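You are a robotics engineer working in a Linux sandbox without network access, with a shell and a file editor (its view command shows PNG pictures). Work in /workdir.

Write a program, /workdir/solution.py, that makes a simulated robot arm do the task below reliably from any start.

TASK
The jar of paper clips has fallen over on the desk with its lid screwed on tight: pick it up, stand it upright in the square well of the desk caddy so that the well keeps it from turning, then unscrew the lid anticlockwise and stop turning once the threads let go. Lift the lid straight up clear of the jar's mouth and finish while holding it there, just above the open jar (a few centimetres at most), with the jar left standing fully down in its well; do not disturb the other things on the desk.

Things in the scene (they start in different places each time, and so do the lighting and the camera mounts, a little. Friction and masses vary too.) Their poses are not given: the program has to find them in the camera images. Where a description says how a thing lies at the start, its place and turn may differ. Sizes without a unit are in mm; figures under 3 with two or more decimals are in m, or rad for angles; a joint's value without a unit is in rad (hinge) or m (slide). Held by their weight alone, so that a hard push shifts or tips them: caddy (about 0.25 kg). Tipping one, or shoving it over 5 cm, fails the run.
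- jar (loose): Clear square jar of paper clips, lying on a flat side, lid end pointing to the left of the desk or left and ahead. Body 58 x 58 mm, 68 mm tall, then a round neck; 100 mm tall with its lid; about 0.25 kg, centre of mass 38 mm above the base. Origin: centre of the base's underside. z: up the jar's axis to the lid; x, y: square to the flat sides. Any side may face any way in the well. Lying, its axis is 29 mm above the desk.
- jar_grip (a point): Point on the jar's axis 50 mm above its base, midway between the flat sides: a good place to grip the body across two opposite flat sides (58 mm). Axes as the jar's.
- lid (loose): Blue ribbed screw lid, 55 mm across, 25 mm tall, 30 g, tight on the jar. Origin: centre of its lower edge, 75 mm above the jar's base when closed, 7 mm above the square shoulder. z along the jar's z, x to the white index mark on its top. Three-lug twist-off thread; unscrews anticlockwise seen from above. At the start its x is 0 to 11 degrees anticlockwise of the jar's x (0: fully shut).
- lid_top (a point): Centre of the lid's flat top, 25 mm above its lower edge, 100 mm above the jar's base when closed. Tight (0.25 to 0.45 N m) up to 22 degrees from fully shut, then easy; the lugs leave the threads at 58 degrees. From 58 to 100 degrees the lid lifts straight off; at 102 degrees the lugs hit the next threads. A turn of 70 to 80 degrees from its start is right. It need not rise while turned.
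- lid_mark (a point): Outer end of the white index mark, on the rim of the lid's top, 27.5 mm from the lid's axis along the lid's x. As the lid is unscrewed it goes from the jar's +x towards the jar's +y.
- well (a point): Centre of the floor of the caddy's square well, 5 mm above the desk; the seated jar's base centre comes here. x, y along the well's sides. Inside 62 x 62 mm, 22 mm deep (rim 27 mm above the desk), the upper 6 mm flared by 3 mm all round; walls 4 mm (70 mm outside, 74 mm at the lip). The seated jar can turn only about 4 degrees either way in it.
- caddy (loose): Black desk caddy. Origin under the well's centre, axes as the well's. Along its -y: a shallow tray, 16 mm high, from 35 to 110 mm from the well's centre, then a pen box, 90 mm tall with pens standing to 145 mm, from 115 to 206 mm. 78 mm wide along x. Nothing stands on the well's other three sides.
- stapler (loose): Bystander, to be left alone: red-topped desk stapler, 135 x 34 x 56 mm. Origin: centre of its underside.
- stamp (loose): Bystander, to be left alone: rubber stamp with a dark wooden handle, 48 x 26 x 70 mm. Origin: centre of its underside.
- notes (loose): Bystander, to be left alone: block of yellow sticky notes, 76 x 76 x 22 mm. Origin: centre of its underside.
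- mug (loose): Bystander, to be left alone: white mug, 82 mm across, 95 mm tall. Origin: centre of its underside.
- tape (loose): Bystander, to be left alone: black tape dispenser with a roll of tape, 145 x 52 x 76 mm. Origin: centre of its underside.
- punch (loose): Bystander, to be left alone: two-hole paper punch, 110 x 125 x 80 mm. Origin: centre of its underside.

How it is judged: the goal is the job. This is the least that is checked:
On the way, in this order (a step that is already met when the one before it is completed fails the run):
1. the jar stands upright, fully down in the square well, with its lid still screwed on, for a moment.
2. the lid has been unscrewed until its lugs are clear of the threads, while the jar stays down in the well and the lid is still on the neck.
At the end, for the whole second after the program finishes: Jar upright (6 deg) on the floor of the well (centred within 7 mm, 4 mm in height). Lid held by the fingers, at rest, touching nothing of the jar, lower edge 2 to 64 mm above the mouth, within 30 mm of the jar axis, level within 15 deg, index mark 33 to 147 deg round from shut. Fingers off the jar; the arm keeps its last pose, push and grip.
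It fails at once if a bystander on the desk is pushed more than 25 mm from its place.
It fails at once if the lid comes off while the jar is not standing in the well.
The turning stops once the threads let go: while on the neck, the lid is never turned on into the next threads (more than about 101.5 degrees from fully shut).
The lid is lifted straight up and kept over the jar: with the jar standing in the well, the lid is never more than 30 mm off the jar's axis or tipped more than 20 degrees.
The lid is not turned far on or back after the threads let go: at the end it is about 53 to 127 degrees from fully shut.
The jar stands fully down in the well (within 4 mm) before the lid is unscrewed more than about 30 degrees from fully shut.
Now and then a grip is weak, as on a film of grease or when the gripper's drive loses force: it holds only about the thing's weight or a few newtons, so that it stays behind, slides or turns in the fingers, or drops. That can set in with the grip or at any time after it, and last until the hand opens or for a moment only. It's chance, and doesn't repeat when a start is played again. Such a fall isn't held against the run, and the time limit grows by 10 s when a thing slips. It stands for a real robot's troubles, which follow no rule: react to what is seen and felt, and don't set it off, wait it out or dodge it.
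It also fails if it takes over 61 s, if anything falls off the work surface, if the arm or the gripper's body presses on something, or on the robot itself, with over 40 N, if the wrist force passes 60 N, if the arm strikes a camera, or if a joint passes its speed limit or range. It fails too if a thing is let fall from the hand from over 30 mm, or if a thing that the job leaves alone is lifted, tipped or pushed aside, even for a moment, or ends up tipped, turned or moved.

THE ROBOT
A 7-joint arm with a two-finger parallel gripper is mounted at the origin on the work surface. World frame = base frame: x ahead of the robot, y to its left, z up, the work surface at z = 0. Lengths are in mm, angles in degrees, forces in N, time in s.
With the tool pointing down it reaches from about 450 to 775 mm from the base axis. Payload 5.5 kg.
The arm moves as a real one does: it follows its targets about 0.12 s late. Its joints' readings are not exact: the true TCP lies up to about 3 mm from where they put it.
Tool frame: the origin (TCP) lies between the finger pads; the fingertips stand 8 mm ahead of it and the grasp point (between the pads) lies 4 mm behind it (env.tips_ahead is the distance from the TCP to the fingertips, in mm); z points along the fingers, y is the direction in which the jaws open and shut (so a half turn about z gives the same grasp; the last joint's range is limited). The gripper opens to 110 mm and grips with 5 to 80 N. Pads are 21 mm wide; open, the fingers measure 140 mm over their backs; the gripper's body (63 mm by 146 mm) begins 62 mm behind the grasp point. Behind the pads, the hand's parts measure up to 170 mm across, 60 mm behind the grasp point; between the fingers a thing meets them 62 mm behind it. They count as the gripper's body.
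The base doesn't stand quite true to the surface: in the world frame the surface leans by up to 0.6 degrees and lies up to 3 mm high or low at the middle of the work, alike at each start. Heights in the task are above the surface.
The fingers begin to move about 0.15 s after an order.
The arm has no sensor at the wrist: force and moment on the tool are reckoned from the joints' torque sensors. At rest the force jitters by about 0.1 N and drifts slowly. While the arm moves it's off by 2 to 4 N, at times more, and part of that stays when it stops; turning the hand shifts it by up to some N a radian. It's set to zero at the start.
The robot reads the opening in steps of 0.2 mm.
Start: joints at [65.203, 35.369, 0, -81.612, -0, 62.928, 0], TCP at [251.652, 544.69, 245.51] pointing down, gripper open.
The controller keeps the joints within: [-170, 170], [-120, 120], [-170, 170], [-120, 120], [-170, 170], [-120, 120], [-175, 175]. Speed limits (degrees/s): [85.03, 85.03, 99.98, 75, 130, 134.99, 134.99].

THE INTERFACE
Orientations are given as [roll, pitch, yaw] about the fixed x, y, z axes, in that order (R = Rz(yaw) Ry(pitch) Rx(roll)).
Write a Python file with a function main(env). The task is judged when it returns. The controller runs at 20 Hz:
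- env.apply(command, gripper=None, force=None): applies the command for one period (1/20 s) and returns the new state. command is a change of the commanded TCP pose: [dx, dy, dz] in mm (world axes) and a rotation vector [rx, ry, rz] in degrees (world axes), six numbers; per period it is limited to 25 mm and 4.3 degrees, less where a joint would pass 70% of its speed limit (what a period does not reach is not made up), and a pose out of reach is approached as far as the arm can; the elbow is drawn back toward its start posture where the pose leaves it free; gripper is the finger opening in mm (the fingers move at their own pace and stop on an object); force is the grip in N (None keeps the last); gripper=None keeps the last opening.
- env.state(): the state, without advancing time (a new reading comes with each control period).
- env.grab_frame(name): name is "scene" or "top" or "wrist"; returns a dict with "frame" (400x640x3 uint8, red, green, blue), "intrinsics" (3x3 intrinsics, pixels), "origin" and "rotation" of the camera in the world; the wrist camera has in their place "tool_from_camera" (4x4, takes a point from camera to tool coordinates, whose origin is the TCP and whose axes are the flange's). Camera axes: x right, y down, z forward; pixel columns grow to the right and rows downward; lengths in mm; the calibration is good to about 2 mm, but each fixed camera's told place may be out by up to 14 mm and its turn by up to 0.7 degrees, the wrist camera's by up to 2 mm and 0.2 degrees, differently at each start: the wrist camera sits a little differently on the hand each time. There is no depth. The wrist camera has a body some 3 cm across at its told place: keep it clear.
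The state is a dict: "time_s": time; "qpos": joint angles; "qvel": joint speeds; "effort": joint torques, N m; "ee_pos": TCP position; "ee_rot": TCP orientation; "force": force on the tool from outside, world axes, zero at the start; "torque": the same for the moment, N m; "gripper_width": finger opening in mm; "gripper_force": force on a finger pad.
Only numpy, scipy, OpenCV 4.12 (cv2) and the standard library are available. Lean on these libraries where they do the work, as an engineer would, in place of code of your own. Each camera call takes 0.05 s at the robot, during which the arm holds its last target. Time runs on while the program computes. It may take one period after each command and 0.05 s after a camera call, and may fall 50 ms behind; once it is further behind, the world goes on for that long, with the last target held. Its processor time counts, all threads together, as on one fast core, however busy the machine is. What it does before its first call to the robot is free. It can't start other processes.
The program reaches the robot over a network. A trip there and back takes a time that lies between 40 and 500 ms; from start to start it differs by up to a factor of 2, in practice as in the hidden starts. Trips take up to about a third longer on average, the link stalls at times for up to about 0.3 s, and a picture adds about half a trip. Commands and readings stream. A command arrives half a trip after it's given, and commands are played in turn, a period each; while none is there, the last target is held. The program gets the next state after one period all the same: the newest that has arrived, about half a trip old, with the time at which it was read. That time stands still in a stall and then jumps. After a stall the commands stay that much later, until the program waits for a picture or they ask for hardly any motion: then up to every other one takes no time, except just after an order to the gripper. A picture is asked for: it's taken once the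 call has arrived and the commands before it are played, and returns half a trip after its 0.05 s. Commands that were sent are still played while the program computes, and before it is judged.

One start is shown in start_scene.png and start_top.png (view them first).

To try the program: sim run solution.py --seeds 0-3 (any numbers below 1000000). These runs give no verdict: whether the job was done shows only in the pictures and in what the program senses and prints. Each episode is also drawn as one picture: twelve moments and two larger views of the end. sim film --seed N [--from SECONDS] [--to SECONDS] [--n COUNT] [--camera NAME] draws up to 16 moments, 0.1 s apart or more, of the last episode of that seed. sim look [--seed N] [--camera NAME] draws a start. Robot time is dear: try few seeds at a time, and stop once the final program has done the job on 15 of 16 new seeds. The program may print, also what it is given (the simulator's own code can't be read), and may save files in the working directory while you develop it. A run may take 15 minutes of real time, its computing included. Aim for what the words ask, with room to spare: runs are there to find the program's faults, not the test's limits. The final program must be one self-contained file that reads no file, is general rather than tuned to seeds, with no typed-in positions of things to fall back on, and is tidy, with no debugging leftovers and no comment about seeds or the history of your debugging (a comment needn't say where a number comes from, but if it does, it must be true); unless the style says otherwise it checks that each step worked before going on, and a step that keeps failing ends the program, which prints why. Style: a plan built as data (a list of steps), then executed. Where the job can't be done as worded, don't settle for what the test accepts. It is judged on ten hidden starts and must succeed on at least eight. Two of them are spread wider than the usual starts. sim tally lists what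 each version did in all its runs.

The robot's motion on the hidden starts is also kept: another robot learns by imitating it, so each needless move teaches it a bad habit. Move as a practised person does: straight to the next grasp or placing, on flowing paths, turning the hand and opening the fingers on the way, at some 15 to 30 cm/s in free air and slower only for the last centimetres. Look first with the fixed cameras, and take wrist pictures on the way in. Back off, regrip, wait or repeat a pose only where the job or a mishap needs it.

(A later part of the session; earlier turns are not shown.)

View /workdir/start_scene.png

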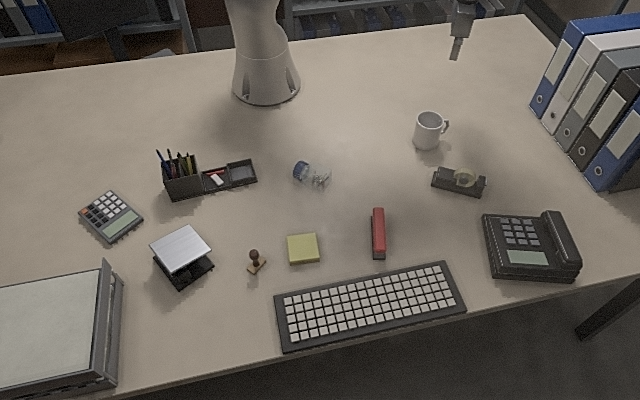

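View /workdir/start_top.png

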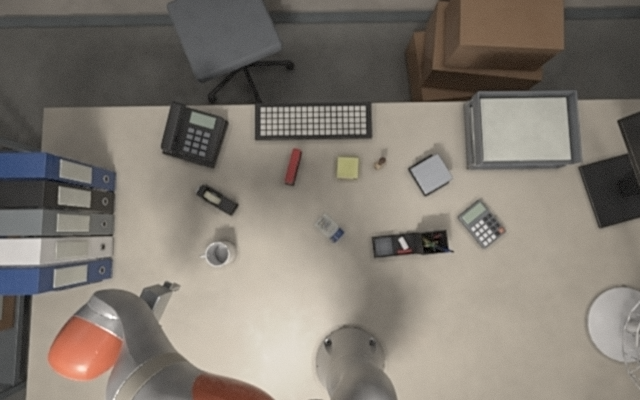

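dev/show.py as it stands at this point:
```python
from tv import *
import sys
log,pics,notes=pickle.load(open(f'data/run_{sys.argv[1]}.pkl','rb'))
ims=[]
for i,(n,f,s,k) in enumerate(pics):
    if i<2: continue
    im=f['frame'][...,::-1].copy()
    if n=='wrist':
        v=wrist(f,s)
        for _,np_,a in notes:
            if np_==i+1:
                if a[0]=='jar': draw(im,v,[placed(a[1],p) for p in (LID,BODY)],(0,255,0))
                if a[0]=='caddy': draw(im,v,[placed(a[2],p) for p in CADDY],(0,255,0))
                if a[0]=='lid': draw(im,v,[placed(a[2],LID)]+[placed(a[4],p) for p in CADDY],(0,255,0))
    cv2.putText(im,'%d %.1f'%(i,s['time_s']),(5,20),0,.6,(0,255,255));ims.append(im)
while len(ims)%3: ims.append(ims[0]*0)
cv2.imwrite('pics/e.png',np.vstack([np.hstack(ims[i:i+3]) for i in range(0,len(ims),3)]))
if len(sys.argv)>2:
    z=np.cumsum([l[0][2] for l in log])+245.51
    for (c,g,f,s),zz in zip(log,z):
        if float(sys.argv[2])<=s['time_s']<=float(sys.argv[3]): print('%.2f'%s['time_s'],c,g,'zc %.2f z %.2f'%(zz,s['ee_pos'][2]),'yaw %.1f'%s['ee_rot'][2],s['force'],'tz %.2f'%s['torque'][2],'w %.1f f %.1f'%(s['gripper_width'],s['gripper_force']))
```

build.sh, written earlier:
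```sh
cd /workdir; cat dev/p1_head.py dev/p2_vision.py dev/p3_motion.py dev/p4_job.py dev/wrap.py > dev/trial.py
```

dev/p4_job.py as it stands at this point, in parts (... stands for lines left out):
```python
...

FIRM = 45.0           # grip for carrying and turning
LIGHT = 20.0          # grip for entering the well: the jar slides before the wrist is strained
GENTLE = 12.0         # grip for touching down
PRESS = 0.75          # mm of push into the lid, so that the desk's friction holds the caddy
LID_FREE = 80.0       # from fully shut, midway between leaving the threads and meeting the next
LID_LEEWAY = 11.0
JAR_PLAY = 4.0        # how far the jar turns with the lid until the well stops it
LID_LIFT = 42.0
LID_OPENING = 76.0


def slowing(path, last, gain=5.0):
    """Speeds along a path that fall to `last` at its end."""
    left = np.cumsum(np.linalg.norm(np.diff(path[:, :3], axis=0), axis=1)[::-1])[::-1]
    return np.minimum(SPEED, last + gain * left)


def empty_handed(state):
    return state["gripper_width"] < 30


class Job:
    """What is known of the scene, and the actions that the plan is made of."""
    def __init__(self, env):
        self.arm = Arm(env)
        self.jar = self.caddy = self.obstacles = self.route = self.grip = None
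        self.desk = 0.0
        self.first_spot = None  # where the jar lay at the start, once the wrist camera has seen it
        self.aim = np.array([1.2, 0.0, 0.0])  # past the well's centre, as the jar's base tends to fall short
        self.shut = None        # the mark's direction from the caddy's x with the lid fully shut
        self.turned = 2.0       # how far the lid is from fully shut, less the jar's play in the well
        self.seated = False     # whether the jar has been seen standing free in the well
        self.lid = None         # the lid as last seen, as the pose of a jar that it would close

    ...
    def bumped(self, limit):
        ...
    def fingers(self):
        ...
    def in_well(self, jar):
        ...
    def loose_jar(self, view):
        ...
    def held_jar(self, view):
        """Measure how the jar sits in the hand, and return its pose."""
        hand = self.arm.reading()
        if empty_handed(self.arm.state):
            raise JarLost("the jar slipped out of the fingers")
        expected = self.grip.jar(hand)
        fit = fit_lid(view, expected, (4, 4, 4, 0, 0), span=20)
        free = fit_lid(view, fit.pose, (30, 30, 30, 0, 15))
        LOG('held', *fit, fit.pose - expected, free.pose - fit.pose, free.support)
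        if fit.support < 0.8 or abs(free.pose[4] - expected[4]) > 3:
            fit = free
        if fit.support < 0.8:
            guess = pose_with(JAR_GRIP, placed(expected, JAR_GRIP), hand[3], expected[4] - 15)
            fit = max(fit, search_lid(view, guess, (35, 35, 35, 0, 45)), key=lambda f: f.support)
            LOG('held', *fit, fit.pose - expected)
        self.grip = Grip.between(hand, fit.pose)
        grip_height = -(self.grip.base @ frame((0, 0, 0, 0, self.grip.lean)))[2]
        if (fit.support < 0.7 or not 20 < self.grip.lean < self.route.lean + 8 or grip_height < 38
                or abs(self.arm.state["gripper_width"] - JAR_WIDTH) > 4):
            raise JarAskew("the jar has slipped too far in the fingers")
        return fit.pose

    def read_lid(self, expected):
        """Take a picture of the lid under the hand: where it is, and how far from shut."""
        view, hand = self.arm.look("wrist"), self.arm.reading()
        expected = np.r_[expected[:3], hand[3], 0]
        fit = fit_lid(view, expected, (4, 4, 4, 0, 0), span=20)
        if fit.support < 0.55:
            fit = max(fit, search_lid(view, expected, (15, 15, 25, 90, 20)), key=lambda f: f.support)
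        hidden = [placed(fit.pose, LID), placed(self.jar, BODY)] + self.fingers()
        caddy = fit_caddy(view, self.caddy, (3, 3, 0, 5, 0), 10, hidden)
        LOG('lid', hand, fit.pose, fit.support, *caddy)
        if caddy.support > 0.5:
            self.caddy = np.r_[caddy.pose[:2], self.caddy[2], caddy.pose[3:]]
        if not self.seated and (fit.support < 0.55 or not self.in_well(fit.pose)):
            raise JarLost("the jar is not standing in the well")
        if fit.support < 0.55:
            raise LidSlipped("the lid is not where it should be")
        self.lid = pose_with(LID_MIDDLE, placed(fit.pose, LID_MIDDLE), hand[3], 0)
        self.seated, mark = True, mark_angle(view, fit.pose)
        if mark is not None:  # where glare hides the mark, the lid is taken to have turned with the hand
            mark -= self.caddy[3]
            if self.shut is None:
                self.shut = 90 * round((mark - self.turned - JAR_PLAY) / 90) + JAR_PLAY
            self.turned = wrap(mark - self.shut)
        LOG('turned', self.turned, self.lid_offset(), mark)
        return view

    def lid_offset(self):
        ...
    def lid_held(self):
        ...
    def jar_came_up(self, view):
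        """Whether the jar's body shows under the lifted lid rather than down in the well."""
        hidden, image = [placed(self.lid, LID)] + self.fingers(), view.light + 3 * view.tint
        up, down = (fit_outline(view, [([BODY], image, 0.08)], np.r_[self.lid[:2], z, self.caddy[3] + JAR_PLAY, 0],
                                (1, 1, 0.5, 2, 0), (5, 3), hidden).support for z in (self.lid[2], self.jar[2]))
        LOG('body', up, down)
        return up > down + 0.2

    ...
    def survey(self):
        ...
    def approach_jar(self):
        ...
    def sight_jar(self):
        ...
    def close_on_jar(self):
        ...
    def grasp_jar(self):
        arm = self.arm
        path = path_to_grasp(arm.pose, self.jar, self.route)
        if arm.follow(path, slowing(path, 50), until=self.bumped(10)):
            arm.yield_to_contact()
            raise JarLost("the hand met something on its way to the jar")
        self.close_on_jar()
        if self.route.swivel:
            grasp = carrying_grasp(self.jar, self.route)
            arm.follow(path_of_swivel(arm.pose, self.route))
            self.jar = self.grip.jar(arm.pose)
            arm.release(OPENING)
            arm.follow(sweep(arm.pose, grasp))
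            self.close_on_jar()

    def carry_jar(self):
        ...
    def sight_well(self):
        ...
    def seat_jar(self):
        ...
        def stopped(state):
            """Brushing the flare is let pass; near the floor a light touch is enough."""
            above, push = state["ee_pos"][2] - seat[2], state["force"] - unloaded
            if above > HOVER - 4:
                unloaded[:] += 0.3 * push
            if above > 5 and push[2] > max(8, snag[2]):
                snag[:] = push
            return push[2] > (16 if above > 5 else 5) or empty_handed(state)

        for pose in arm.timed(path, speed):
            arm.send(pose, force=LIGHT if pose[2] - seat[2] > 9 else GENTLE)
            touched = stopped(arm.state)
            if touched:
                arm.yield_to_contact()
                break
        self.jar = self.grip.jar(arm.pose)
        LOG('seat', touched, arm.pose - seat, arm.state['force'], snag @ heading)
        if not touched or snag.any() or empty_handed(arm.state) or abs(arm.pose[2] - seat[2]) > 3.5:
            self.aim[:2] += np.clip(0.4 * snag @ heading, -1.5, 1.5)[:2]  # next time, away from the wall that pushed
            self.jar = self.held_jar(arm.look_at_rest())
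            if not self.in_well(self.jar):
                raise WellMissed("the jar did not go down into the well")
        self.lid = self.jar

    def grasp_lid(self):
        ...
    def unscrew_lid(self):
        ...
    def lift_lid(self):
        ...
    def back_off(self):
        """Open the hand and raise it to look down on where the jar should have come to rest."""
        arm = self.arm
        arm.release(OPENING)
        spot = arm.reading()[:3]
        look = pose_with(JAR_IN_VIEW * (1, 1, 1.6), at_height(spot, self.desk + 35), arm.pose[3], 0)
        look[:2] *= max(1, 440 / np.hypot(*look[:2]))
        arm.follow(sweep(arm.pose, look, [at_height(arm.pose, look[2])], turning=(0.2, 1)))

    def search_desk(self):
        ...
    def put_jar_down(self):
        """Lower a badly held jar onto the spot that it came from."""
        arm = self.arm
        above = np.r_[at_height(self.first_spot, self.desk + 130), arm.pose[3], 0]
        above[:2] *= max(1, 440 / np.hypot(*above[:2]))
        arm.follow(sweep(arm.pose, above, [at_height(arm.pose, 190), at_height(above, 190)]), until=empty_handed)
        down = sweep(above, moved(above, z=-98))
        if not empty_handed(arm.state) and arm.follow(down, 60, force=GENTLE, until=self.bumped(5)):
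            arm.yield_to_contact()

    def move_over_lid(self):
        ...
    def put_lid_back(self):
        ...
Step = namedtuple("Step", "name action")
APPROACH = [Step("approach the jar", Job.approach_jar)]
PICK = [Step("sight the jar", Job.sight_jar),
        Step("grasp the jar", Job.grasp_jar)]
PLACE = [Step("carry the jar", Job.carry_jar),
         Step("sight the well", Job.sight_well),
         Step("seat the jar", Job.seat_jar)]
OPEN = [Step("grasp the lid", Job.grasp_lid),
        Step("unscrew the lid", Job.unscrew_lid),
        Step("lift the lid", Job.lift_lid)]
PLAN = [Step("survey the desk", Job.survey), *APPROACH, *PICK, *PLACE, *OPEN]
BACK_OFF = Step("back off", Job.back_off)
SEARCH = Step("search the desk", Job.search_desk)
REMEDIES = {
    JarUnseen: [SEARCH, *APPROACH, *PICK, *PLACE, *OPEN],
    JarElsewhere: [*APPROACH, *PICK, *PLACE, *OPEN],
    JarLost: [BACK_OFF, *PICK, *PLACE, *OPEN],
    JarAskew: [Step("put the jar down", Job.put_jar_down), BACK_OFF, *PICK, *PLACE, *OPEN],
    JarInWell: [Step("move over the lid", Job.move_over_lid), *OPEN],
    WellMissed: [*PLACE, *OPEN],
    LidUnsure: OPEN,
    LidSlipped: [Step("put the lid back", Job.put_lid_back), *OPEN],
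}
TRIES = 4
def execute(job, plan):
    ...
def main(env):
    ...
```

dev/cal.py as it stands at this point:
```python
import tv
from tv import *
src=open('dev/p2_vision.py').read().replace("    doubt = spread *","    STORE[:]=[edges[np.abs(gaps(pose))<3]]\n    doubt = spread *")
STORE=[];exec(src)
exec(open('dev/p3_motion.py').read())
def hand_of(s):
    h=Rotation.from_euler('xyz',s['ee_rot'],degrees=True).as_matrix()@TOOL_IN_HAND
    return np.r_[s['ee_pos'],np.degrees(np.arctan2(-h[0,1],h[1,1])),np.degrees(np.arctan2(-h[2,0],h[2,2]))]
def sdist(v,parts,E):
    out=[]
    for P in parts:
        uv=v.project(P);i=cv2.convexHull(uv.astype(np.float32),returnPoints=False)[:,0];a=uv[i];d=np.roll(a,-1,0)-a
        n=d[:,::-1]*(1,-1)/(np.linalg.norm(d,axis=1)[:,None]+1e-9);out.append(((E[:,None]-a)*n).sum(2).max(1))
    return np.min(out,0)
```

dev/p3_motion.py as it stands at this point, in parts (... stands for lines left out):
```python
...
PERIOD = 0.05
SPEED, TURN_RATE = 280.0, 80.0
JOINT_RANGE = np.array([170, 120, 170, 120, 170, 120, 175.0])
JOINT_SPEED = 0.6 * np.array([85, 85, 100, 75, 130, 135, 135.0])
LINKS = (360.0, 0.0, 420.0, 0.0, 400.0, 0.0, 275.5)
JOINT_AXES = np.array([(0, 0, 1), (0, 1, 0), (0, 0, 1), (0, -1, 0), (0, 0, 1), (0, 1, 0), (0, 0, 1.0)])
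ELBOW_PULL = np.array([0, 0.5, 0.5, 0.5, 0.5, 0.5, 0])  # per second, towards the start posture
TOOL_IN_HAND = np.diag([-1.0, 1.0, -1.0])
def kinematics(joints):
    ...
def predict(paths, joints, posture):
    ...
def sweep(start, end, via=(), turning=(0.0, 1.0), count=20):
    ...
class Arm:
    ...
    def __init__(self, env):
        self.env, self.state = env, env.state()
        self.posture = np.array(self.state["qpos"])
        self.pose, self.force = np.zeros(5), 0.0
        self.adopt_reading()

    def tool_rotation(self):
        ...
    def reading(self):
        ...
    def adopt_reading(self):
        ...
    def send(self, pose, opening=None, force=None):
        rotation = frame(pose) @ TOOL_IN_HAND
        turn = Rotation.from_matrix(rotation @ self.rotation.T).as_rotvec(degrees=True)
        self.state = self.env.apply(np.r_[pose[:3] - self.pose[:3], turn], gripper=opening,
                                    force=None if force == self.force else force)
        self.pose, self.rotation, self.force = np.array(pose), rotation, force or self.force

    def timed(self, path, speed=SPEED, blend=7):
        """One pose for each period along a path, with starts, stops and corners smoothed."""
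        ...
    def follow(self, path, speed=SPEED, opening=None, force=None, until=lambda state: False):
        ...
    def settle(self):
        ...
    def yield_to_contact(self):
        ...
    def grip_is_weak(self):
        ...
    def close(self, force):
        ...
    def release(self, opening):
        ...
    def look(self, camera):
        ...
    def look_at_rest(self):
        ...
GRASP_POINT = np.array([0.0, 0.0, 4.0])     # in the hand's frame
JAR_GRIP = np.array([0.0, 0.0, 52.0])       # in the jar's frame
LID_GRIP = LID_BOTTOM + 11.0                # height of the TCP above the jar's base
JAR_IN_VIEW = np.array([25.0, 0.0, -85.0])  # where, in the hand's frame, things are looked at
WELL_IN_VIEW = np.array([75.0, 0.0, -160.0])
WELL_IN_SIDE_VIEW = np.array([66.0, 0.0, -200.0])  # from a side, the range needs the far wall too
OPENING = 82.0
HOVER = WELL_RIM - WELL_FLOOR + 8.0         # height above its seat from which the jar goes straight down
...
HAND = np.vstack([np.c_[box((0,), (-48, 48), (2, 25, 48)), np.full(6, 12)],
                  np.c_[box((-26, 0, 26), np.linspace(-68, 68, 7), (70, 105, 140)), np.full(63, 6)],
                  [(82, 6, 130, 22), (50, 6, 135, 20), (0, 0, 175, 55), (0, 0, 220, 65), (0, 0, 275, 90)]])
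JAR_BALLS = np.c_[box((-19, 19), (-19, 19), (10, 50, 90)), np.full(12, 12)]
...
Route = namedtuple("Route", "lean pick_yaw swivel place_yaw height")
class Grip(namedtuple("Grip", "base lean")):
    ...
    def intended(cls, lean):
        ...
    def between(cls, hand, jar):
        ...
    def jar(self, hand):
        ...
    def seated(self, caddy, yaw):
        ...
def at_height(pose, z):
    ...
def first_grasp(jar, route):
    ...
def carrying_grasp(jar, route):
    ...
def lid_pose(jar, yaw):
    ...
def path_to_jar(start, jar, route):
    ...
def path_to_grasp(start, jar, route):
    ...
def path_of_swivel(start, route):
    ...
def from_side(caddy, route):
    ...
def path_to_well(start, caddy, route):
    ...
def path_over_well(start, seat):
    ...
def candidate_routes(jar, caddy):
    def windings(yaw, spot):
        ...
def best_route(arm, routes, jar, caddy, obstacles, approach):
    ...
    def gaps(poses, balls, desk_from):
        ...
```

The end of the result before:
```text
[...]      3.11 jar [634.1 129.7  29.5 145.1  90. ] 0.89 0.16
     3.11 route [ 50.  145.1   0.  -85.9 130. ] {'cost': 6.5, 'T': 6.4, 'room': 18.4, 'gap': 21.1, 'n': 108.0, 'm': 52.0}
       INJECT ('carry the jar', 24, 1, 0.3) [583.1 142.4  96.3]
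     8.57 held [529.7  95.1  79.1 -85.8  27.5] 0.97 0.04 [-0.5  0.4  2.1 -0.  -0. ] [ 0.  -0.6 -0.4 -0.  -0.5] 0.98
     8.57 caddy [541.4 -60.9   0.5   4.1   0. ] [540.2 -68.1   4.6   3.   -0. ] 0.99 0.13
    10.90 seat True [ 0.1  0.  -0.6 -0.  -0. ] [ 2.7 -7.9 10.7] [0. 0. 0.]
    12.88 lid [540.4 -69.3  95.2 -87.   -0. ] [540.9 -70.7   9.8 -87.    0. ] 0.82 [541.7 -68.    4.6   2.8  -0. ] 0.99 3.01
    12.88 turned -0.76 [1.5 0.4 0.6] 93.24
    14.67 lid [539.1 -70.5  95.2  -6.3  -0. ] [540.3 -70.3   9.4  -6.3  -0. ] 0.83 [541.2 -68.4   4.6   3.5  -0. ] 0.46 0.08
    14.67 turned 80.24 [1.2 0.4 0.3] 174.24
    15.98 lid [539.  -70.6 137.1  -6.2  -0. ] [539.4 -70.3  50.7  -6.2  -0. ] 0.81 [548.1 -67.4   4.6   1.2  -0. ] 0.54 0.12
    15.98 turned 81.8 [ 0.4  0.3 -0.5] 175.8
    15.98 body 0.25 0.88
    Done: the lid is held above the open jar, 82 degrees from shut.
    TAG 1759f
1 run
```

```bash
cd /workdir; python3 dev/show.py 1759f; cp pics/e.png pics/f.png; python3 dev/show.py 9a69f; python3 -c "
import cv2,numpy as np
cv2.imwrite('pics/e.png',np.vstack([cv2.imread('pics/f.png'),cv2.imread('pics/e.png')[:800]]))"
```

View /workdir/pics/e.png

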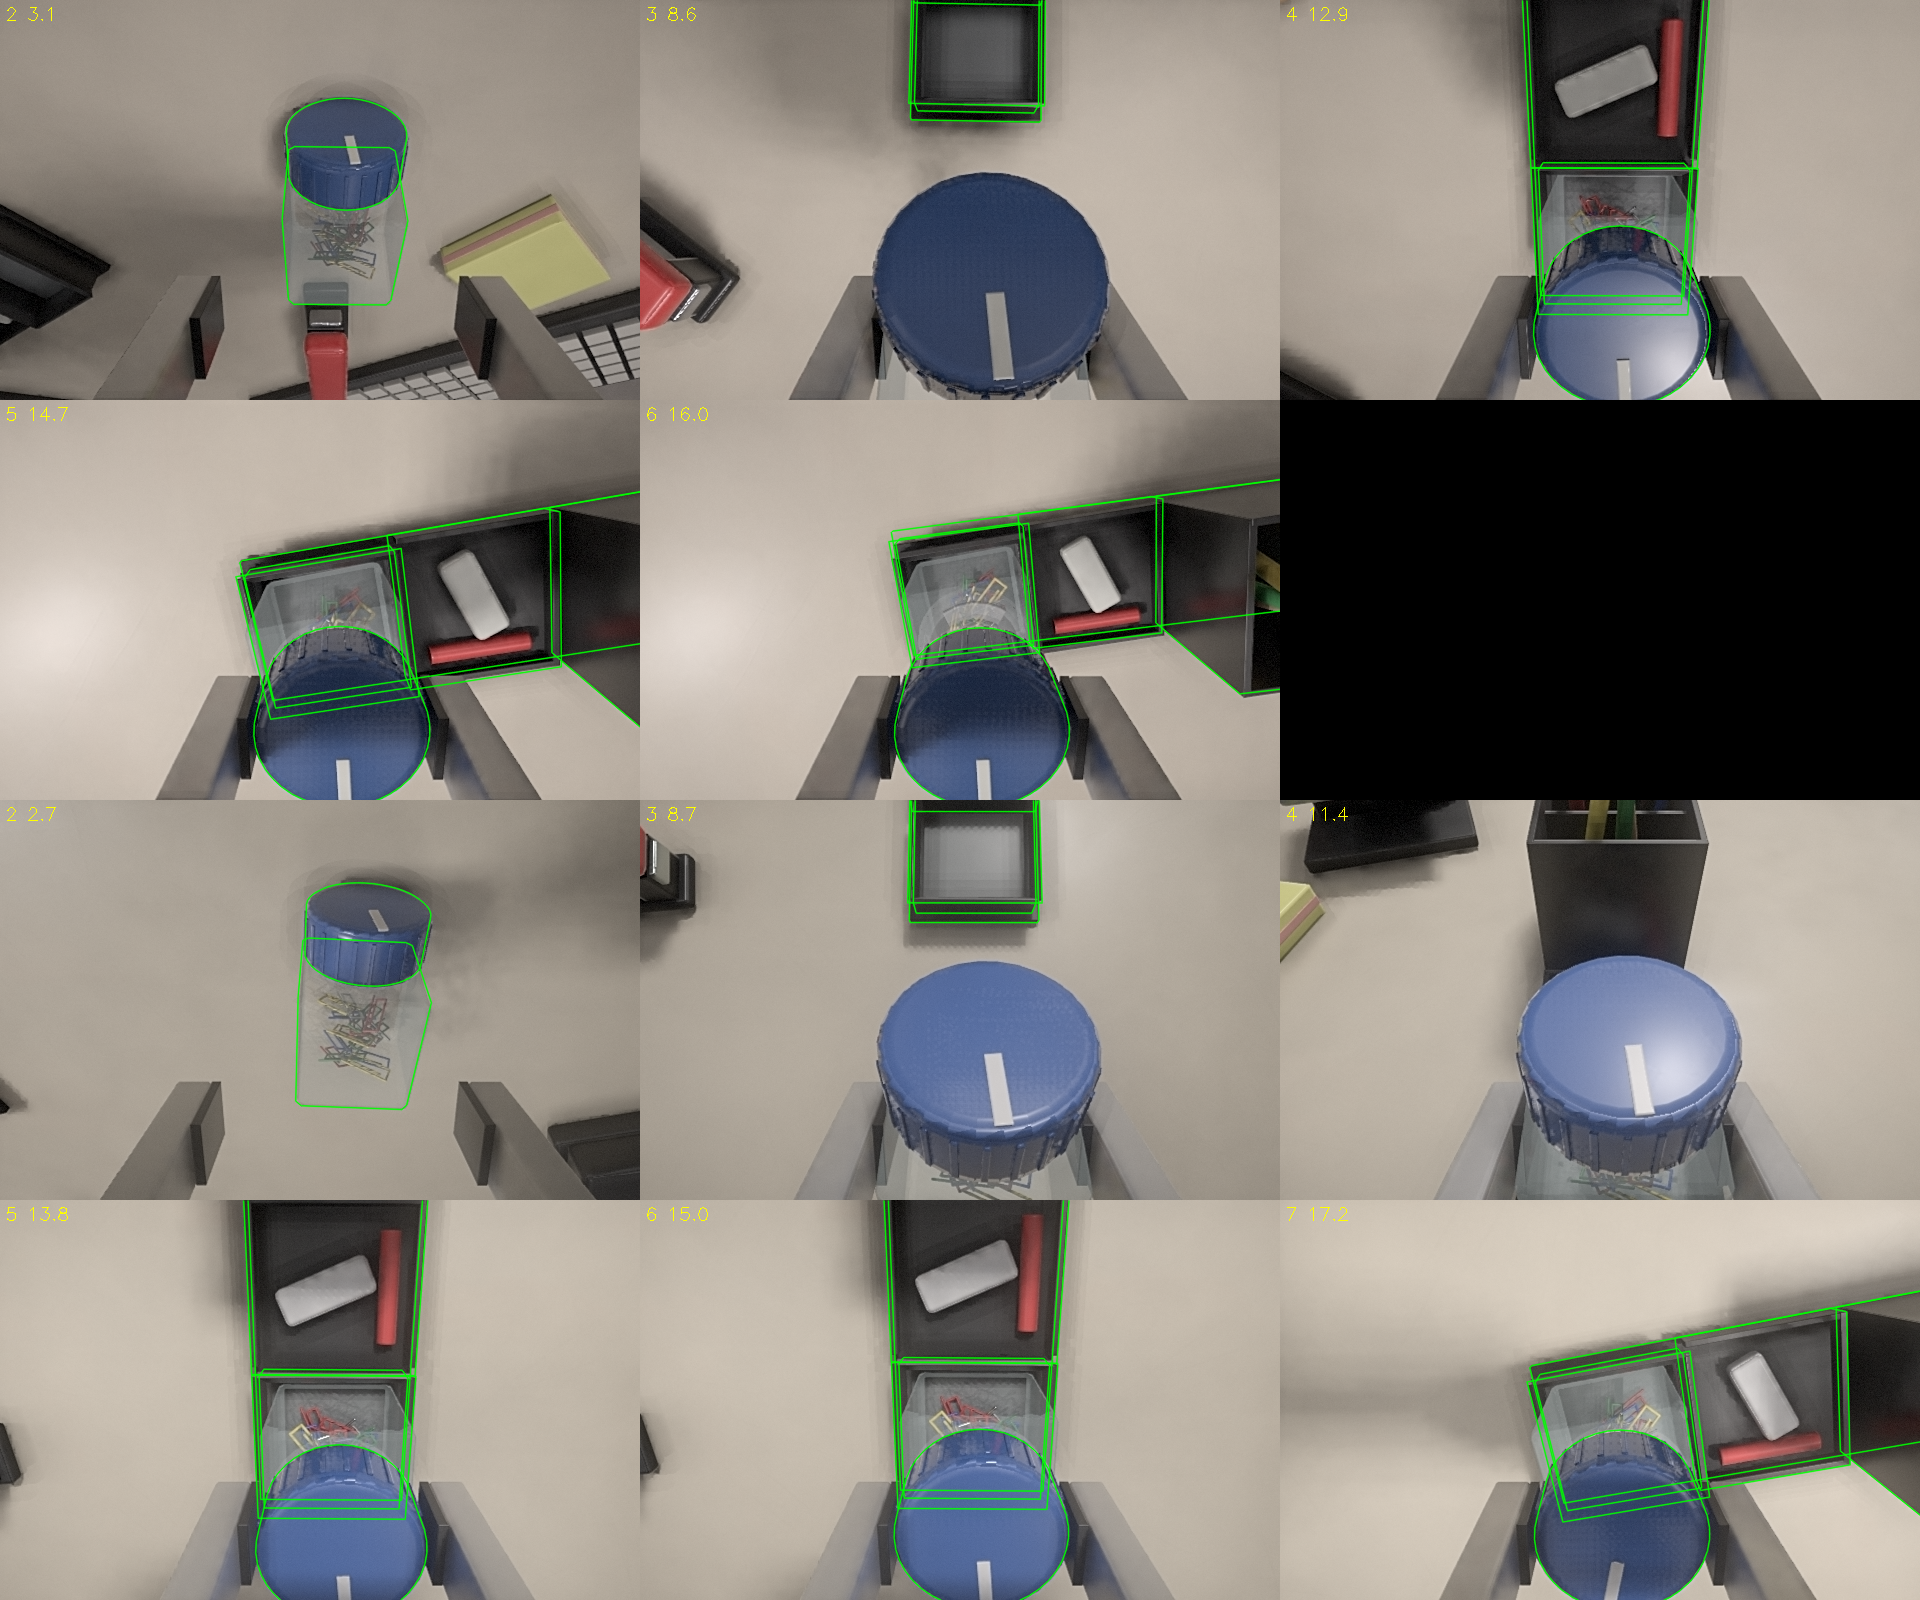

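```bash
cd /workdir; python3 - <<'E'
s=open('dev/p4_job.py').read()
def rep(a,b):
    global s
    assert a in s,a
    s=s.replace(a,b)
rep("if fit.support < 0.8 or abs(free.pose[4] - expected[4]) > 3:","if fit.support < max(0.8, free.support - 0.1) or abs(free.pose[4] - expected[4]) > 5:")
rep("if caddy.support > 0.5:","if caddy.support > 0.65:")
rep("""                raise WellMissed("the jar did not go down into the well")
        self.lid = self.jar
""","""                raise WellMissed("the jar did not go down into the well")
        self.jar = self.lid = np.r_[self.jar[:4], 0]  # let go, it stands upright
""")
rep("JAR_PLAY = 4.0        # how far the jar turns with the lid until the well stops it\n","")
rep("self.turned = 2.0       # how far the lid is from fully shut, less the jar's play in the well","self.turned = 5.5       # how far the lid is from fully shut: 0 to 11 at the start")
rep("90 * round((mark - self.turned - JAR_PLAY) / 90) + JAR_PLAY","90 * round((mark - self.turned) / 90)")
rep("self.caddy[3] + JAR_PLAY, 0]","self.caddy[3], 0]")
rep("""        arm.release(OPENING)
        spot = arm.reading()[:3]
        look = pose_with(JAR_IN_VIEW * (1, 1, 1.6), at_height(spot, self.desk + 35), arm.pose[3], 0)
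""","""        look = pose_with(JAR_IN_VIEW * (1, 1, 1.6), at_height(arm.last_held, self.desk + 35), arm.pose[3], 0)
        arm.release(OPENING)
""")
rep("""        look = pose_with(JAR_IN_VIEW * (1, 1, 1.6), at_height(arm.last_held, self.desk + 35), arm.pose[3], 0)
        arm.release(OPENING)
        look[:2] *= max(1, 440 / np.hypot(*look[:2]))
""","""        look = pose_with(JAR_IN_VIEW * (1, 1, 1.6), at_height(arm.last_held, self.desk + 35), arm.pose[3], 0)
        look = within_reach(look)
        arm.release(OPENING)
""")
rep("""        above = np.r_[at_height(self.first_spot, self.desk + 130), arm.pose[3], 0]
        above[:2] *= max(1, 440 / np.hypot(*above[:2]))
""","""        above = within_reach(np.r_[at_height(self.first_spot, self.desk + 130), arm.pose[3], 0])
""")
rep("""def empty_handed(state):""",'''def within_reach(pose):
    """The pose, moved outwards if it is too near the base for a hand that points down."""
    return np.r_[pose[:2] * max(1, 440 / np.hypot(*pose[:2])), pose[2:]]


def empty_handed(state):''')
open('dev/p4_job.py','w').write(s)
s=open('dev/p3_motion.py').read()
rep("""        self.pose, self.rotation, self.force = np.array(pose), rotation, force or self.force
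""","""        self.pose, self.rotation, self.force = np.array(pose), rotation, force or self.force
        if self.state["gripper_width"] > JAR_WIDTH - 4:
            self.last_held = self.state["ee_pos"]
""")
rep("""        self.pose, self.force = np.zeros(5), 0.0
""","""        self.pose, self.rotation, self.force = np.zeros(5), None, 0.0
        self.last_held = None  # the last place where the jar can have been between the fingers
""")
open('dev/p3_motion.py','w').write(s)
E
cat > dev/release.sh <<'E'
cd /workdir; cat dev/p1_head.py dev/p2_vision.py dev/p3_motion.py dev/p4_job.py | grep -vE "LOG\(|DEBUG" | python3 -c "
import sys,re
s=sys.stdin.read().rstrip()+'\n'
s=re.sub(r'\n+(# -{20,})',r'\n\n\n\1',s)
open('solution.py','w').write(s)"
E
sh dev/build.sh; sh dev/release.sh; wc -l solution.py; awk 'length>120{print FILENAME": "FNR": "length}' solution.py; python3 -m pyflakes solution.py 2>&1 | head; python3 - <<'E'
import ast,re,collections
s=open('/workdir/solution.py').read();t=ast.parse(s)
names=collections.Counter(re.findall(r'\w+',s));print([n for n,c in names.items() if c==1 and re.search(r'(def |class |^|self\.|import |, )'+n+r'\b\s*(=|\(|,|$)',s,re.M) and (n.isupper() or re.search(r'(def |self\.)'+n,s))])
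E
sed -n '/^# -* the job/,$p' solution.py
```

```text
1177 solution.py
solution.py: 402: 124
solution.py: 733: 121
['main']
# ---------------------------------------------------------------- the job

FIRM = 45.0           # grip for carrying and turning
LIGHT = 20.0          # grip for entering the well: the jar slides before the wrist is strained
GENTLE = 12.0         # grip for touching down
PRESS = 0.75          # mm of push into the lid, so that the desk's friction holds the caddy
LID_FREE = 80.0       # from fully shut, midway between leaving the threads and meeting the next
LID_LEEWAY = 11.0
LID_LIFT = 42.0
LID_OPENING = 76.0


def slowing(path, last, gain=5.0):
    """Speeds along a path that fall to `last` at its end."""
    left = np.cumsum(np.linalg.norm(np.diff(path[:, :3], axis=0), axis=1)[::-1])[::-1]
    return np.minimum(SPEED, last + gain * left)


def within_reach(pose):
    """The pose, moved outwards if it is too near the base for a hand that points down."""
    return np.r_[pose[:2] * max(1, 440 / np.hypot(*pose[:2])), pose[2:]]


def empty_handed(state):
    return state["gripper_width"] < 30


class Job:
    """What is known of the scene, and the actions that the plan is made of."""

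    def __init__(self, env):
        self.arm = Arm(env)
        self.jar = self.caddy = self.obstacles = self.route = self.grip = None
        self.desk = 0.0
        self.first_spot = None  # where the jar lay at the start, once the wrist camera has seen it
        self.aim = np.array([1.2, 0.0, 0.0])  # past the well's centre, as the jar's base tends to fall short
        self.shut = None        # the mark's direction from the caddy's x with the lid fully shut
        self.turned = 5.5       # how far the lid is from fully shut: 0 to 11 at the start
        self.seated = False     # whether the jar has been seen standing free in the well
        self.lid = None         # the lid as last seen, as the pose of a jar that it would close

    # -- sensing

    def bumped(self, limit):
        """A test for a push from below of more than `limit`, or twice that from any side."""
        before = np.array(self.arm.state["force"])
        return lambda now: (now["force"][2] - before[2] > limit
                            or np.linalg.norm(now["force"] - before) > 2 * limit)

    def fingers(self):
        return [placed(self.arm.reading(), finger) for finger in fingers(self.arm.state["gripper_width"])]

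    def in_well(self, jar):
        offset = placed(jar, LID_MIDDLE) - placed(self.caddy, LID_MIDDLE) - (0, 0, WELL_FLOOR)
        return np.hypot(*offset[:2]) < 10 and abs(offset[2]) < 5 and abs(jar[4]) < 8

    def loose_jar(self, view):
        """The jar's pose in a wrist picture, whether it lies, stands or leans on something."""
        fallen, best = self.first_spot is not None, Fit(None, 0.0, np.inf)
        if fallen:
            fit = fit_lid(view, moved(self.caddy, z=WELL_FLOOR), (4, 4, 3, 0, 0), span=14)
            if fit.support > 0.7 and self.in_well(fit.pose):
                return fit.pose
        guess = find_jar(view, self.desk, standing=fallen)
        if guess is not None:
            best = fit_jar(view, guess, (6, 6, 3, 8, 0), (10, 5, 3), self.fingers())
        if fallen and best.support < 0.65:
            for spot in blue_spots(view, self.desk + 60)[:1]:
                fit = search_lid(view, pose_with(LID_MIDDLE, spot, 0, 50), (40, 40, 60, 180, 50))
                if fit.support > 0.75:
                    middle, yaw, tilt = placed(fit.pose, LID_MIDDLE), *fit.pose[3:]
                    if abs(tilt) < 7:
                        yaw, tilt = (mark_angle(view, fit.pose) or yaw) - 5, 0
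                    return pose_with(LID_MIDDLE, middle, yaw + 180 * (tilt < 0), abs(tilt))
        if best.support < 0.45:
            raise JarUnseen("the wrist camera does not show the jar")
        return best.pose

    def held_jar(self, view):
        """Measure how the jar sits in the hand, and return its pose."""
        hand = self.arm.reading()
        if empty_handed(self.arm.state):
            raise JarLost("the jar slipped out of the fingers")
        expected = self.grip.jar(hand)
        fit = fit_lid(view, expected, (4, 4, 4, 0, 0), span=20)
        free = fit_lid(view, fit.pose, (30, 30, 30, 0, 15))
        if fit.support < max(0.8, free.support - 0.1) or abs(free.pose[4] - expected[4]) > 5:
            fit = free
        if fit.support < 0.8:
            guess = pose_with(JAR_GRIP, placed(expected, JAR_GRIP), hand[3], expected[4] - 15)
            fit = max(fit, search_lid(view, guess, (35, 35, 35, 0, 45)), key=lambda f: f.support)
        self.grip = Grip.between(hand, fit.pose)
        grip_height = -(self.grip.base @ frame((0, 0, 0, 0, self.grip.lean)))[2]
        if (fit.support < 0.7 or not 20 < self.grip.lean < self.route.lean + 8 or grip_height < 38
                or abs(self.arm.state["gripper_width"] - JAR_WIDTH) > 4):
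            raise JarAskew("the jar has slipped too far in the fingers")
        return fit.pose

    def read_lid(self, expected):
        """Take a picture of the lid under the hand: where it is, and how far from shut."""
        view, hand = self.arm.look("wrist"), self.arm.reading()
        expected = np.r_[expected[:3], hand[3], 0]
        fit = fit_lid(view, expected, (4, 4, 4, 0, 0), span=20)
        if fit.support < 0.55:
            fit = max(fit, search_lid(view, expected, (15, 15, 25, 90, 20)), key=lambda f: f.support)
        hidden = [placed(fit.pose, LID), placed(self.jar, BODY)] + self.fingers()
        caddy = fit_caddy(view, self.caddy, (3, 3, 0, 5, 0), 10, hidden)
        if caddy.support > 0.65:
            self.caddy = np.r_[caddy.pose[:2], self.caddy[2], caddy.pose[3:]]
        if not self.seated and (fit.support < 0.55 or not self.in_well(fit.pose)):
            raise JarLost("the jar is not standing in the well")
        if fit.support < 0.55:
            raise LidSlipped("the lid is not where it should be")
        self.lid = pose_with(LID_MIDDLE, placed(fit.pose, LID_MIDDLE), hand[3], 0)
        self.seated, mark = True, mark_angle(view, fit.pose)
        if mark is not None:  # where glare hides the mark, the lid is taken to have turned with the hand
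            mark -= self.caddy[3]
            if self.shut is None:
                self.shut = 90 * round((mark - self.turned) / 90)
            self.turned = wrap(mark - self.shut)
        return view

    def lid_offset(self):
        """How far the lid as last seen is from its proper place between the fingers."""
        hand = self.arm.reading()
        return (placed(self.lid, (0, 0, LID_GRIP)) - hand[:3]) @ frame(hand)

    def lid_held(self):
        return abs(self.arm.state["gripper_width"] - LID_WIDTH) < 2.5 and not self.arm.grip_is_weak()

    def jar_came_up(self, view):
        """Whether the jar's body shows under the lifted lid rather than down in the well."""
        hidden, image = [placed(self.lid, LID)] + self.fingers(), view.light + 3 * view.tint
        up, down = (fit_outline(view, [([BODY], image, 0.08)], np.r_[self.lid[:2], z, self.caddy[3], 0],
                                (1, 1, 0.5, 2, 0), (5, 3), hidden).support for z in (self.lid[2], self.jar[2]))
        return up > down + 0.2

    # -- the steps of the plan

    def survey(self):
        top, scene = self.arm.look("top"), self.arm.look("scene")
        self.caddy = find_caddy(top, scene)
        for view in (top, scene):
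            guess = find_jar(view, self.desk)
            if guess is not None:
                self.jar = fit_jar(view, guess, (8, 8, 0, 10, 0), (3, 2)).pose
                self.obstacles = Obstacles(top, self.jar, self.caddy)
                return
        raise DeskUnclear("the jar is not to be seen")

    def approach_jar(self):
        arm = self.arm
        routes = candidate_routes(self.jar, self.caddy)
        route = best_route(arm, routes, self.jar, self.caddy, self.obstacles, approach=True)
        arm.follow(path_to_jar(arm.pose, self.jar, route), opening=OPENING)

    def sight_jar(self):
        arm = self.arm
        jar = self.loose_jar(arm.look_at_rest())
        if self.first_spot is None:
            # The top camera's error is much the same for everything that it saw.
            shift = (placed(jar, LID_MIDDLE) - placed(self.jar, LID_MIDDLE))[:2].clip(-35, 35)
            self.desk, self.first_spot = np.clip(jar[2] - JAR_WIDTH / 2, -6, 6), placed(jar, JAR_GRIP)
            self.caddy, self.obstacles.shift = moved(self.caddy, *shift, self.desk), shift
        self.jar = self.lid = jar
        if self.in_well(jar):
            raise JarInWell("the jar is standing in the well")
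        offset = (placed(jar, JAR_MIDDLE) - arm.pose[:3]) @ frame(arm.pose) - JAR_IN_VIEW
        if np.hypot(*offset[:2]) > 45:
            raise JarElsewhere("the jar is not under the hand")
        routes = [route for route in candidate_routes(jar, self.caddy) if abs(route.pick_yaw - arm.pose[3]) < 30]
        self.route = best_route(arm, routes, jar, self.caddy, self.obstacles, approach=False)

    def close_on_jar(self):
        arm = self.arm
        arm.close(FIRM)
        if arm.grip_is_weak() and not empty_handed(arm.state):
            arm.release(JAR_WIDTH + 10)
            arm.close(FIRM)
        if abs(arm.state["gripper_width"] - JAR_WIDTH) > 4:
            raise JarLost(f"the fingers closed to {arm.state['gripper_width']:.0f} mm, not on the jar's flat sides")
        self.grip = Grip.between(arm.pose, self.jar)

    def grasp_jar(self):
        arm = self.arm
        path = path_to_grasp(arm.pose, self.jar, self.route)
        if arm.follow(path, slowing(path, 50), until=self.bumped(10)):
            arm.yield_to_contact()
            raise JarLost("the hand met something on its way to the jar")
        self.close_on_jar()
        if self.route.swivel:
            grasp = carrying_grasp(self.jar, self.route)
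            arm.follow(path_of_swivel(arm.pose, self.route))
            self.jar = self.grip.jar(arm.pose)
            arm.release(OPENING)
            arm.follow(sweep(arm.pose, grasp))
            self.close_on_jar()

    def carry_jar(self):
        arm, clear = self.arm, self.arm.pose
        if np.hypot(*(self.grip.jar(arm.pose) - self.caddy)[:2]) < 30:
            clear = moved(arm.pose, z=HOVER)
        path = np.vstack([sweep(arm.pose, clear, count=3), path_to_well(clear, self.caddy, self.route)])
        if arm.follow(path, force=FIRM, until=empty_handed):
            raise JarLost("the jar slipped out of the fingers")

    def sight_well(self):
        view = self.arm.look_at_rest()
        jar = self.held_jar(view)
        hidden = [placed(jar, LID), placed(jar, BODY)] + self.fingers()
        for turn in (0, -6, 6):
            fit = fit_caddy(view, moved(self.caddy, yaw=turn), (15, 15, 3, 4, 0), 56, hidden)
            if fit.support > 0.72 and fit.doubt < 1.0 and abs(fit.pose[2] - self.desk) < 9:
                self.caddy = fit.pose
                return
        self.caddy = match_caddy(view, self.caddy, 60)[1]
        raise WellMissed("the wrist camera does not show the well clearly")

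    def seat_jar(self):
        arm = self.arm
        yaw = self.route.place_yaw + wrap(self.caddy[3] - self.route.place_yaw, 90)
        heading = frame((0, 0, 0, yaw, 0))
        seat = moved(self.grip.seated(self.caddy, yaw), *heading @ self.aim)
        down = sweep(moved(seat, z=HOVER), moved(seat, z=-4), count=35)
        path = np.vstack([path_over_well(arm.pose, seat), down[1:]])
        speed = np.interp(path[1:, 2] - seat[2], (2, 7, HOVER - 6, HOVER + 25), (12, 40, 40, 220))
        unloaded, snag = np.array(arm.state["force"]), np.zeros(3)

        def stopped(state):
            """Brushing the flare is let pass; near the floor a light touch is enough."""
            above, push = state["ee_pos"][2] - seat[2], state["force"] - unloaded
            if above > HOVER - 4:
                unloaded[:] += 0.3 * push
            if above > 5 and push[2] > max(8, snag[2]):
                snag[:] = push
            return push[2] > (16 if above > 5 else 5) or empty_handed(state)

        for pose in arm.timed(path, speed):
            arm.send(pose, force=LIGHT if pose[2] - seat[2] > 9 else GENTLE)
            touched = stopped(arm.state)
            if touched:
                arm.yield_to_contact()
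                break
        self.jar = self.grip.jar(arm.pose)
        if not touched or snag.any() or empty_handed(arm.state) or abs(arm.pose[2] - seat[2]) > 3.5:
            self.aim[:2] += np.clip(0.4 * snag @ heading, -1.5, 1.5)[:2]  # next time, away from the wall that pushed
            self.jar = self.held_jar(arm.look_at_rest())
            if not self.in_well(self.jar):
                raise WellMissed("the jar did not go down into the well")
        self.jar = self.lid = np.r_[self.jar[:4], 0]  # let go, it stands upright

    def grasp_lid(self):
        arm = self.arm
        arm.release(LID_OPENING)
        grasp = lid_pose(self.lid, arm.pose[3])
        arm.follow(sweep(arm.pose, grasp, [at_height(grasp, max(arm.pose[2], (arm.pose[2] + grasp[2]) / 2))]))
        arm.close(FIRM)
        self.read_lid(self.lid)
        if not self.lid_held() or np.abs(self.lid_offset()).max() > 5:
            raise LidUnsure("the fingers have no firm hold of the lid")

    def unscrew_lid(self):
        arm = self.arm
        if abs(self.turned - LID_FREE) < LID_LEEWAY:
            return
        start, axis, pressing = arm.pose, self.lid_offset() * (1, 0, 0), self.bumped(5)
        began = arm.state["time_s"]
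        while not pressing(arm.state):
            waited = arm.state["time_s"] - began
            if waited > 0.9:
                raise LidUnsure("the fingers slide down the lid")
            arm.send(moved(start, z=-PRESS * np.interp(waited, (0.4, 0.7), (1, 1.7))))
        path = np.array([pose_with(axis, placed(start, axis), start[3] + turn, 0)
                         for turn in np.linspace(0, LID_FREE - self.turned, 13)])
        path[:, 2] -= (start[2] - arm.pose[2]) * np.linspace(4, 0, len(path)).clip(0, 1)
        arm.follow(path)
        arm.settle()
        self.turned = LID_FREE
        self.read_lid(self.lid)
        if abs(self.turned - LID_FREE) >= LID_LEEWAY or not self.lid_held():
            raise LidUnsure(f"the lid slipped in the fingers and is {self.turned:.0f} degrees from shut")

    def lift_lid(self):
        arm, before = self.arm, self.lid_offset()
        path = sweep(arm.pose, moved(arm.pose, z=LID_LIFT))
        arm.follow(path, np.linspace(40, 120, len(path) - 1), until=empty_handed)
        arm.settle()
        self.lid = moved(self.lid, z=arm.pose[2] - path[0, 2])
        if empty_handed(arm.state):
            raise LidSlipped("the lid slipped out of the fingers")
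        view = self.read_lid(self.lid)
        if np.linalg.norm(self.lid_offset() - before) > 3 or not self.lid_held():
            raise LidSlipped("the lid slipped in the fingers as it was lifted")
        if self.jar_came_up(view):
            raise LidSlipped("the jar came up with the lid")

    # -- the steps of the remedies

    def back_off(self):
        """Open the hand and raise it to look down on where the jar should have come to rest."""
        arm = self.arm
        look = pose_with(JAR_IN_VIEW * (1, 1, 1.6), at_height(arm.last_held, self.desk + 35), arm.pose[3], 0)
        look = within_reach(look)
        arm.release(OPENING)
        arm.follow(sweep(arm.pose, look, [at_height(arm.pose, look[2])], turning=(0.2, 1)))

    def search_desk(self):
        for camera in ("scene", "top"):
            jar = find_jar(self.arm.look(camera), self.desk, standing=True)
            if jar is not None:
                self.jar = jar
                if jar[4] == 0 and np.hypot(*(jar - self.caddy)[:2]) < 35:
                    self.jar = self.lid = moved(self.caddy, z=WELL_FLOOR)
                    raise JarInWell("the jar is standing in the well")
                return
        raise DeskUnclear("no camera shows the jar")

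    def put_jar_down(self):
        """Lower a badly held jar onto the spot that it came from."""
        arm = self.arm
        above = within_reach(np.r_[at_height(self.first_spot, self.desk + 130), arm.pose[3], 0])
        arm.follow(sweep(arm.pose, above, [at_height(arm.pose, 190), at_height(above, 190)]), until=empty_handed)
        down = sweep(above, moved(above, z=-98))
        if not empty_handed(arm.state) and arm.follow(down, 60, force=GENTLE, until=self.bumped(5)):
            arm.yield_to_contact()

    def move_over_lid(self):
        arm = self.arm
        over = moved(lid_pose(self.jar, arm.pose[3]), z=45)
        arm.follow(sweep(arm.pose, over, [at_height(over, arm.pose[2])]))

    def put_lid_back(self):
        """Lower a lid that is still held onto the neck, let go, and see where it lies."""
        arm = self.arm
        if not empty_handed(arm.state):
            down = sweep(arm.pose, moved(arm.pose, z=min(0.0, self.jar[2] + 1 - self.lid[2])))
            if arm.follow(down, 40, force=GENTLE, until=self.bumped(5)):
                arm.yield_to_contact()
        arm.release(LID_OPENING)
        arm.settle()
        self.read_lid(self.jar)
        if np.hypot(*(self.lid - self.jar)[:2]) > 20 or self.lid[2] < self.jar[2] - 10:
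            raise Setback("the lid has fallen off the jar")


# ---------------------------------------------------------------- the plan

Step = namedtuple("Step", "name action")

APPROACH = [Step("approach the jar", Job.approach_jar)]
PICK = [Step("sight the jar", Job.sight_jar),
        Step("grasp the jar", Job.grasp_jar)]
PLACE = [Step("carry the jar", Job.carry_jar),
         Step("sight the well", Job.sight_well),
         Step("seat the jar", Job.seat_jar)]
OPEN = [Step("grasp the lid", Job.grasp_lid),
        Step("unscrew the lid", Job.unscrew_lid),
        Step("lift the lid", Job.lift_lid)]
PLAN = [Step("survey the desk", Job.survey), *APPROACH, *PICK, *PLACE, *OPEN]

BACK_OFF = Step("back off", Job.back_off)
SEARCH = Step("search the desk", Job.search_desk)
REMEDIES = {
    JarUnseen: [SEARCH, *APPROACH, *PICK, *PLACE, *OPEN],
    JarElsewhere: [*APPROACH, *PICK, *PLACE, *OPEN],
    JarLost: [BACK_OFF, *PICK, *PLACE, *OPEN],
    JarAskew: [Step("put the jar down", Job.put_jar_down), BACK_OFF, *PICK, *PLACE, *OPEN],
    JarInWell: [Step("move over the lid", Job.move_over_lid), *OPEN],
    WellMissed: [*PLACE, *OPEN],
    LidUnsure: OPEN,
    LidSlipped: [Step("put the lid back", Job.put_lid_back), *OPEN],
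}
TRIES = 4


def execute(job, plan):
    """Carry out a list of steps. A step that keeps failing, or has no remedy, ends the program."""
    steps, failures = list(plan), Counter()
    while steps:
        step = steps.pop(0)
        try:
            step.action(job)
        except Setback as setback:
            failures[step.name] += 1
            remedy = [step, *steps] if isinstance(setback, DeskUnclear) else REMEDIES.get(type(setback))
            if remedy is None or failures[step.name] >= TRIES:
                print(f"Stopped: could not {step.name}: {setback}.")
                return
            print(f"Setback in '{step.name}': {setback}.")
            steps = list(remedy)
    print(f"Done: the lid is held above the open jar, {job.turned:.0f} degrees from shut.")


def main(env):
    execute(Job(env), PLAN)
```

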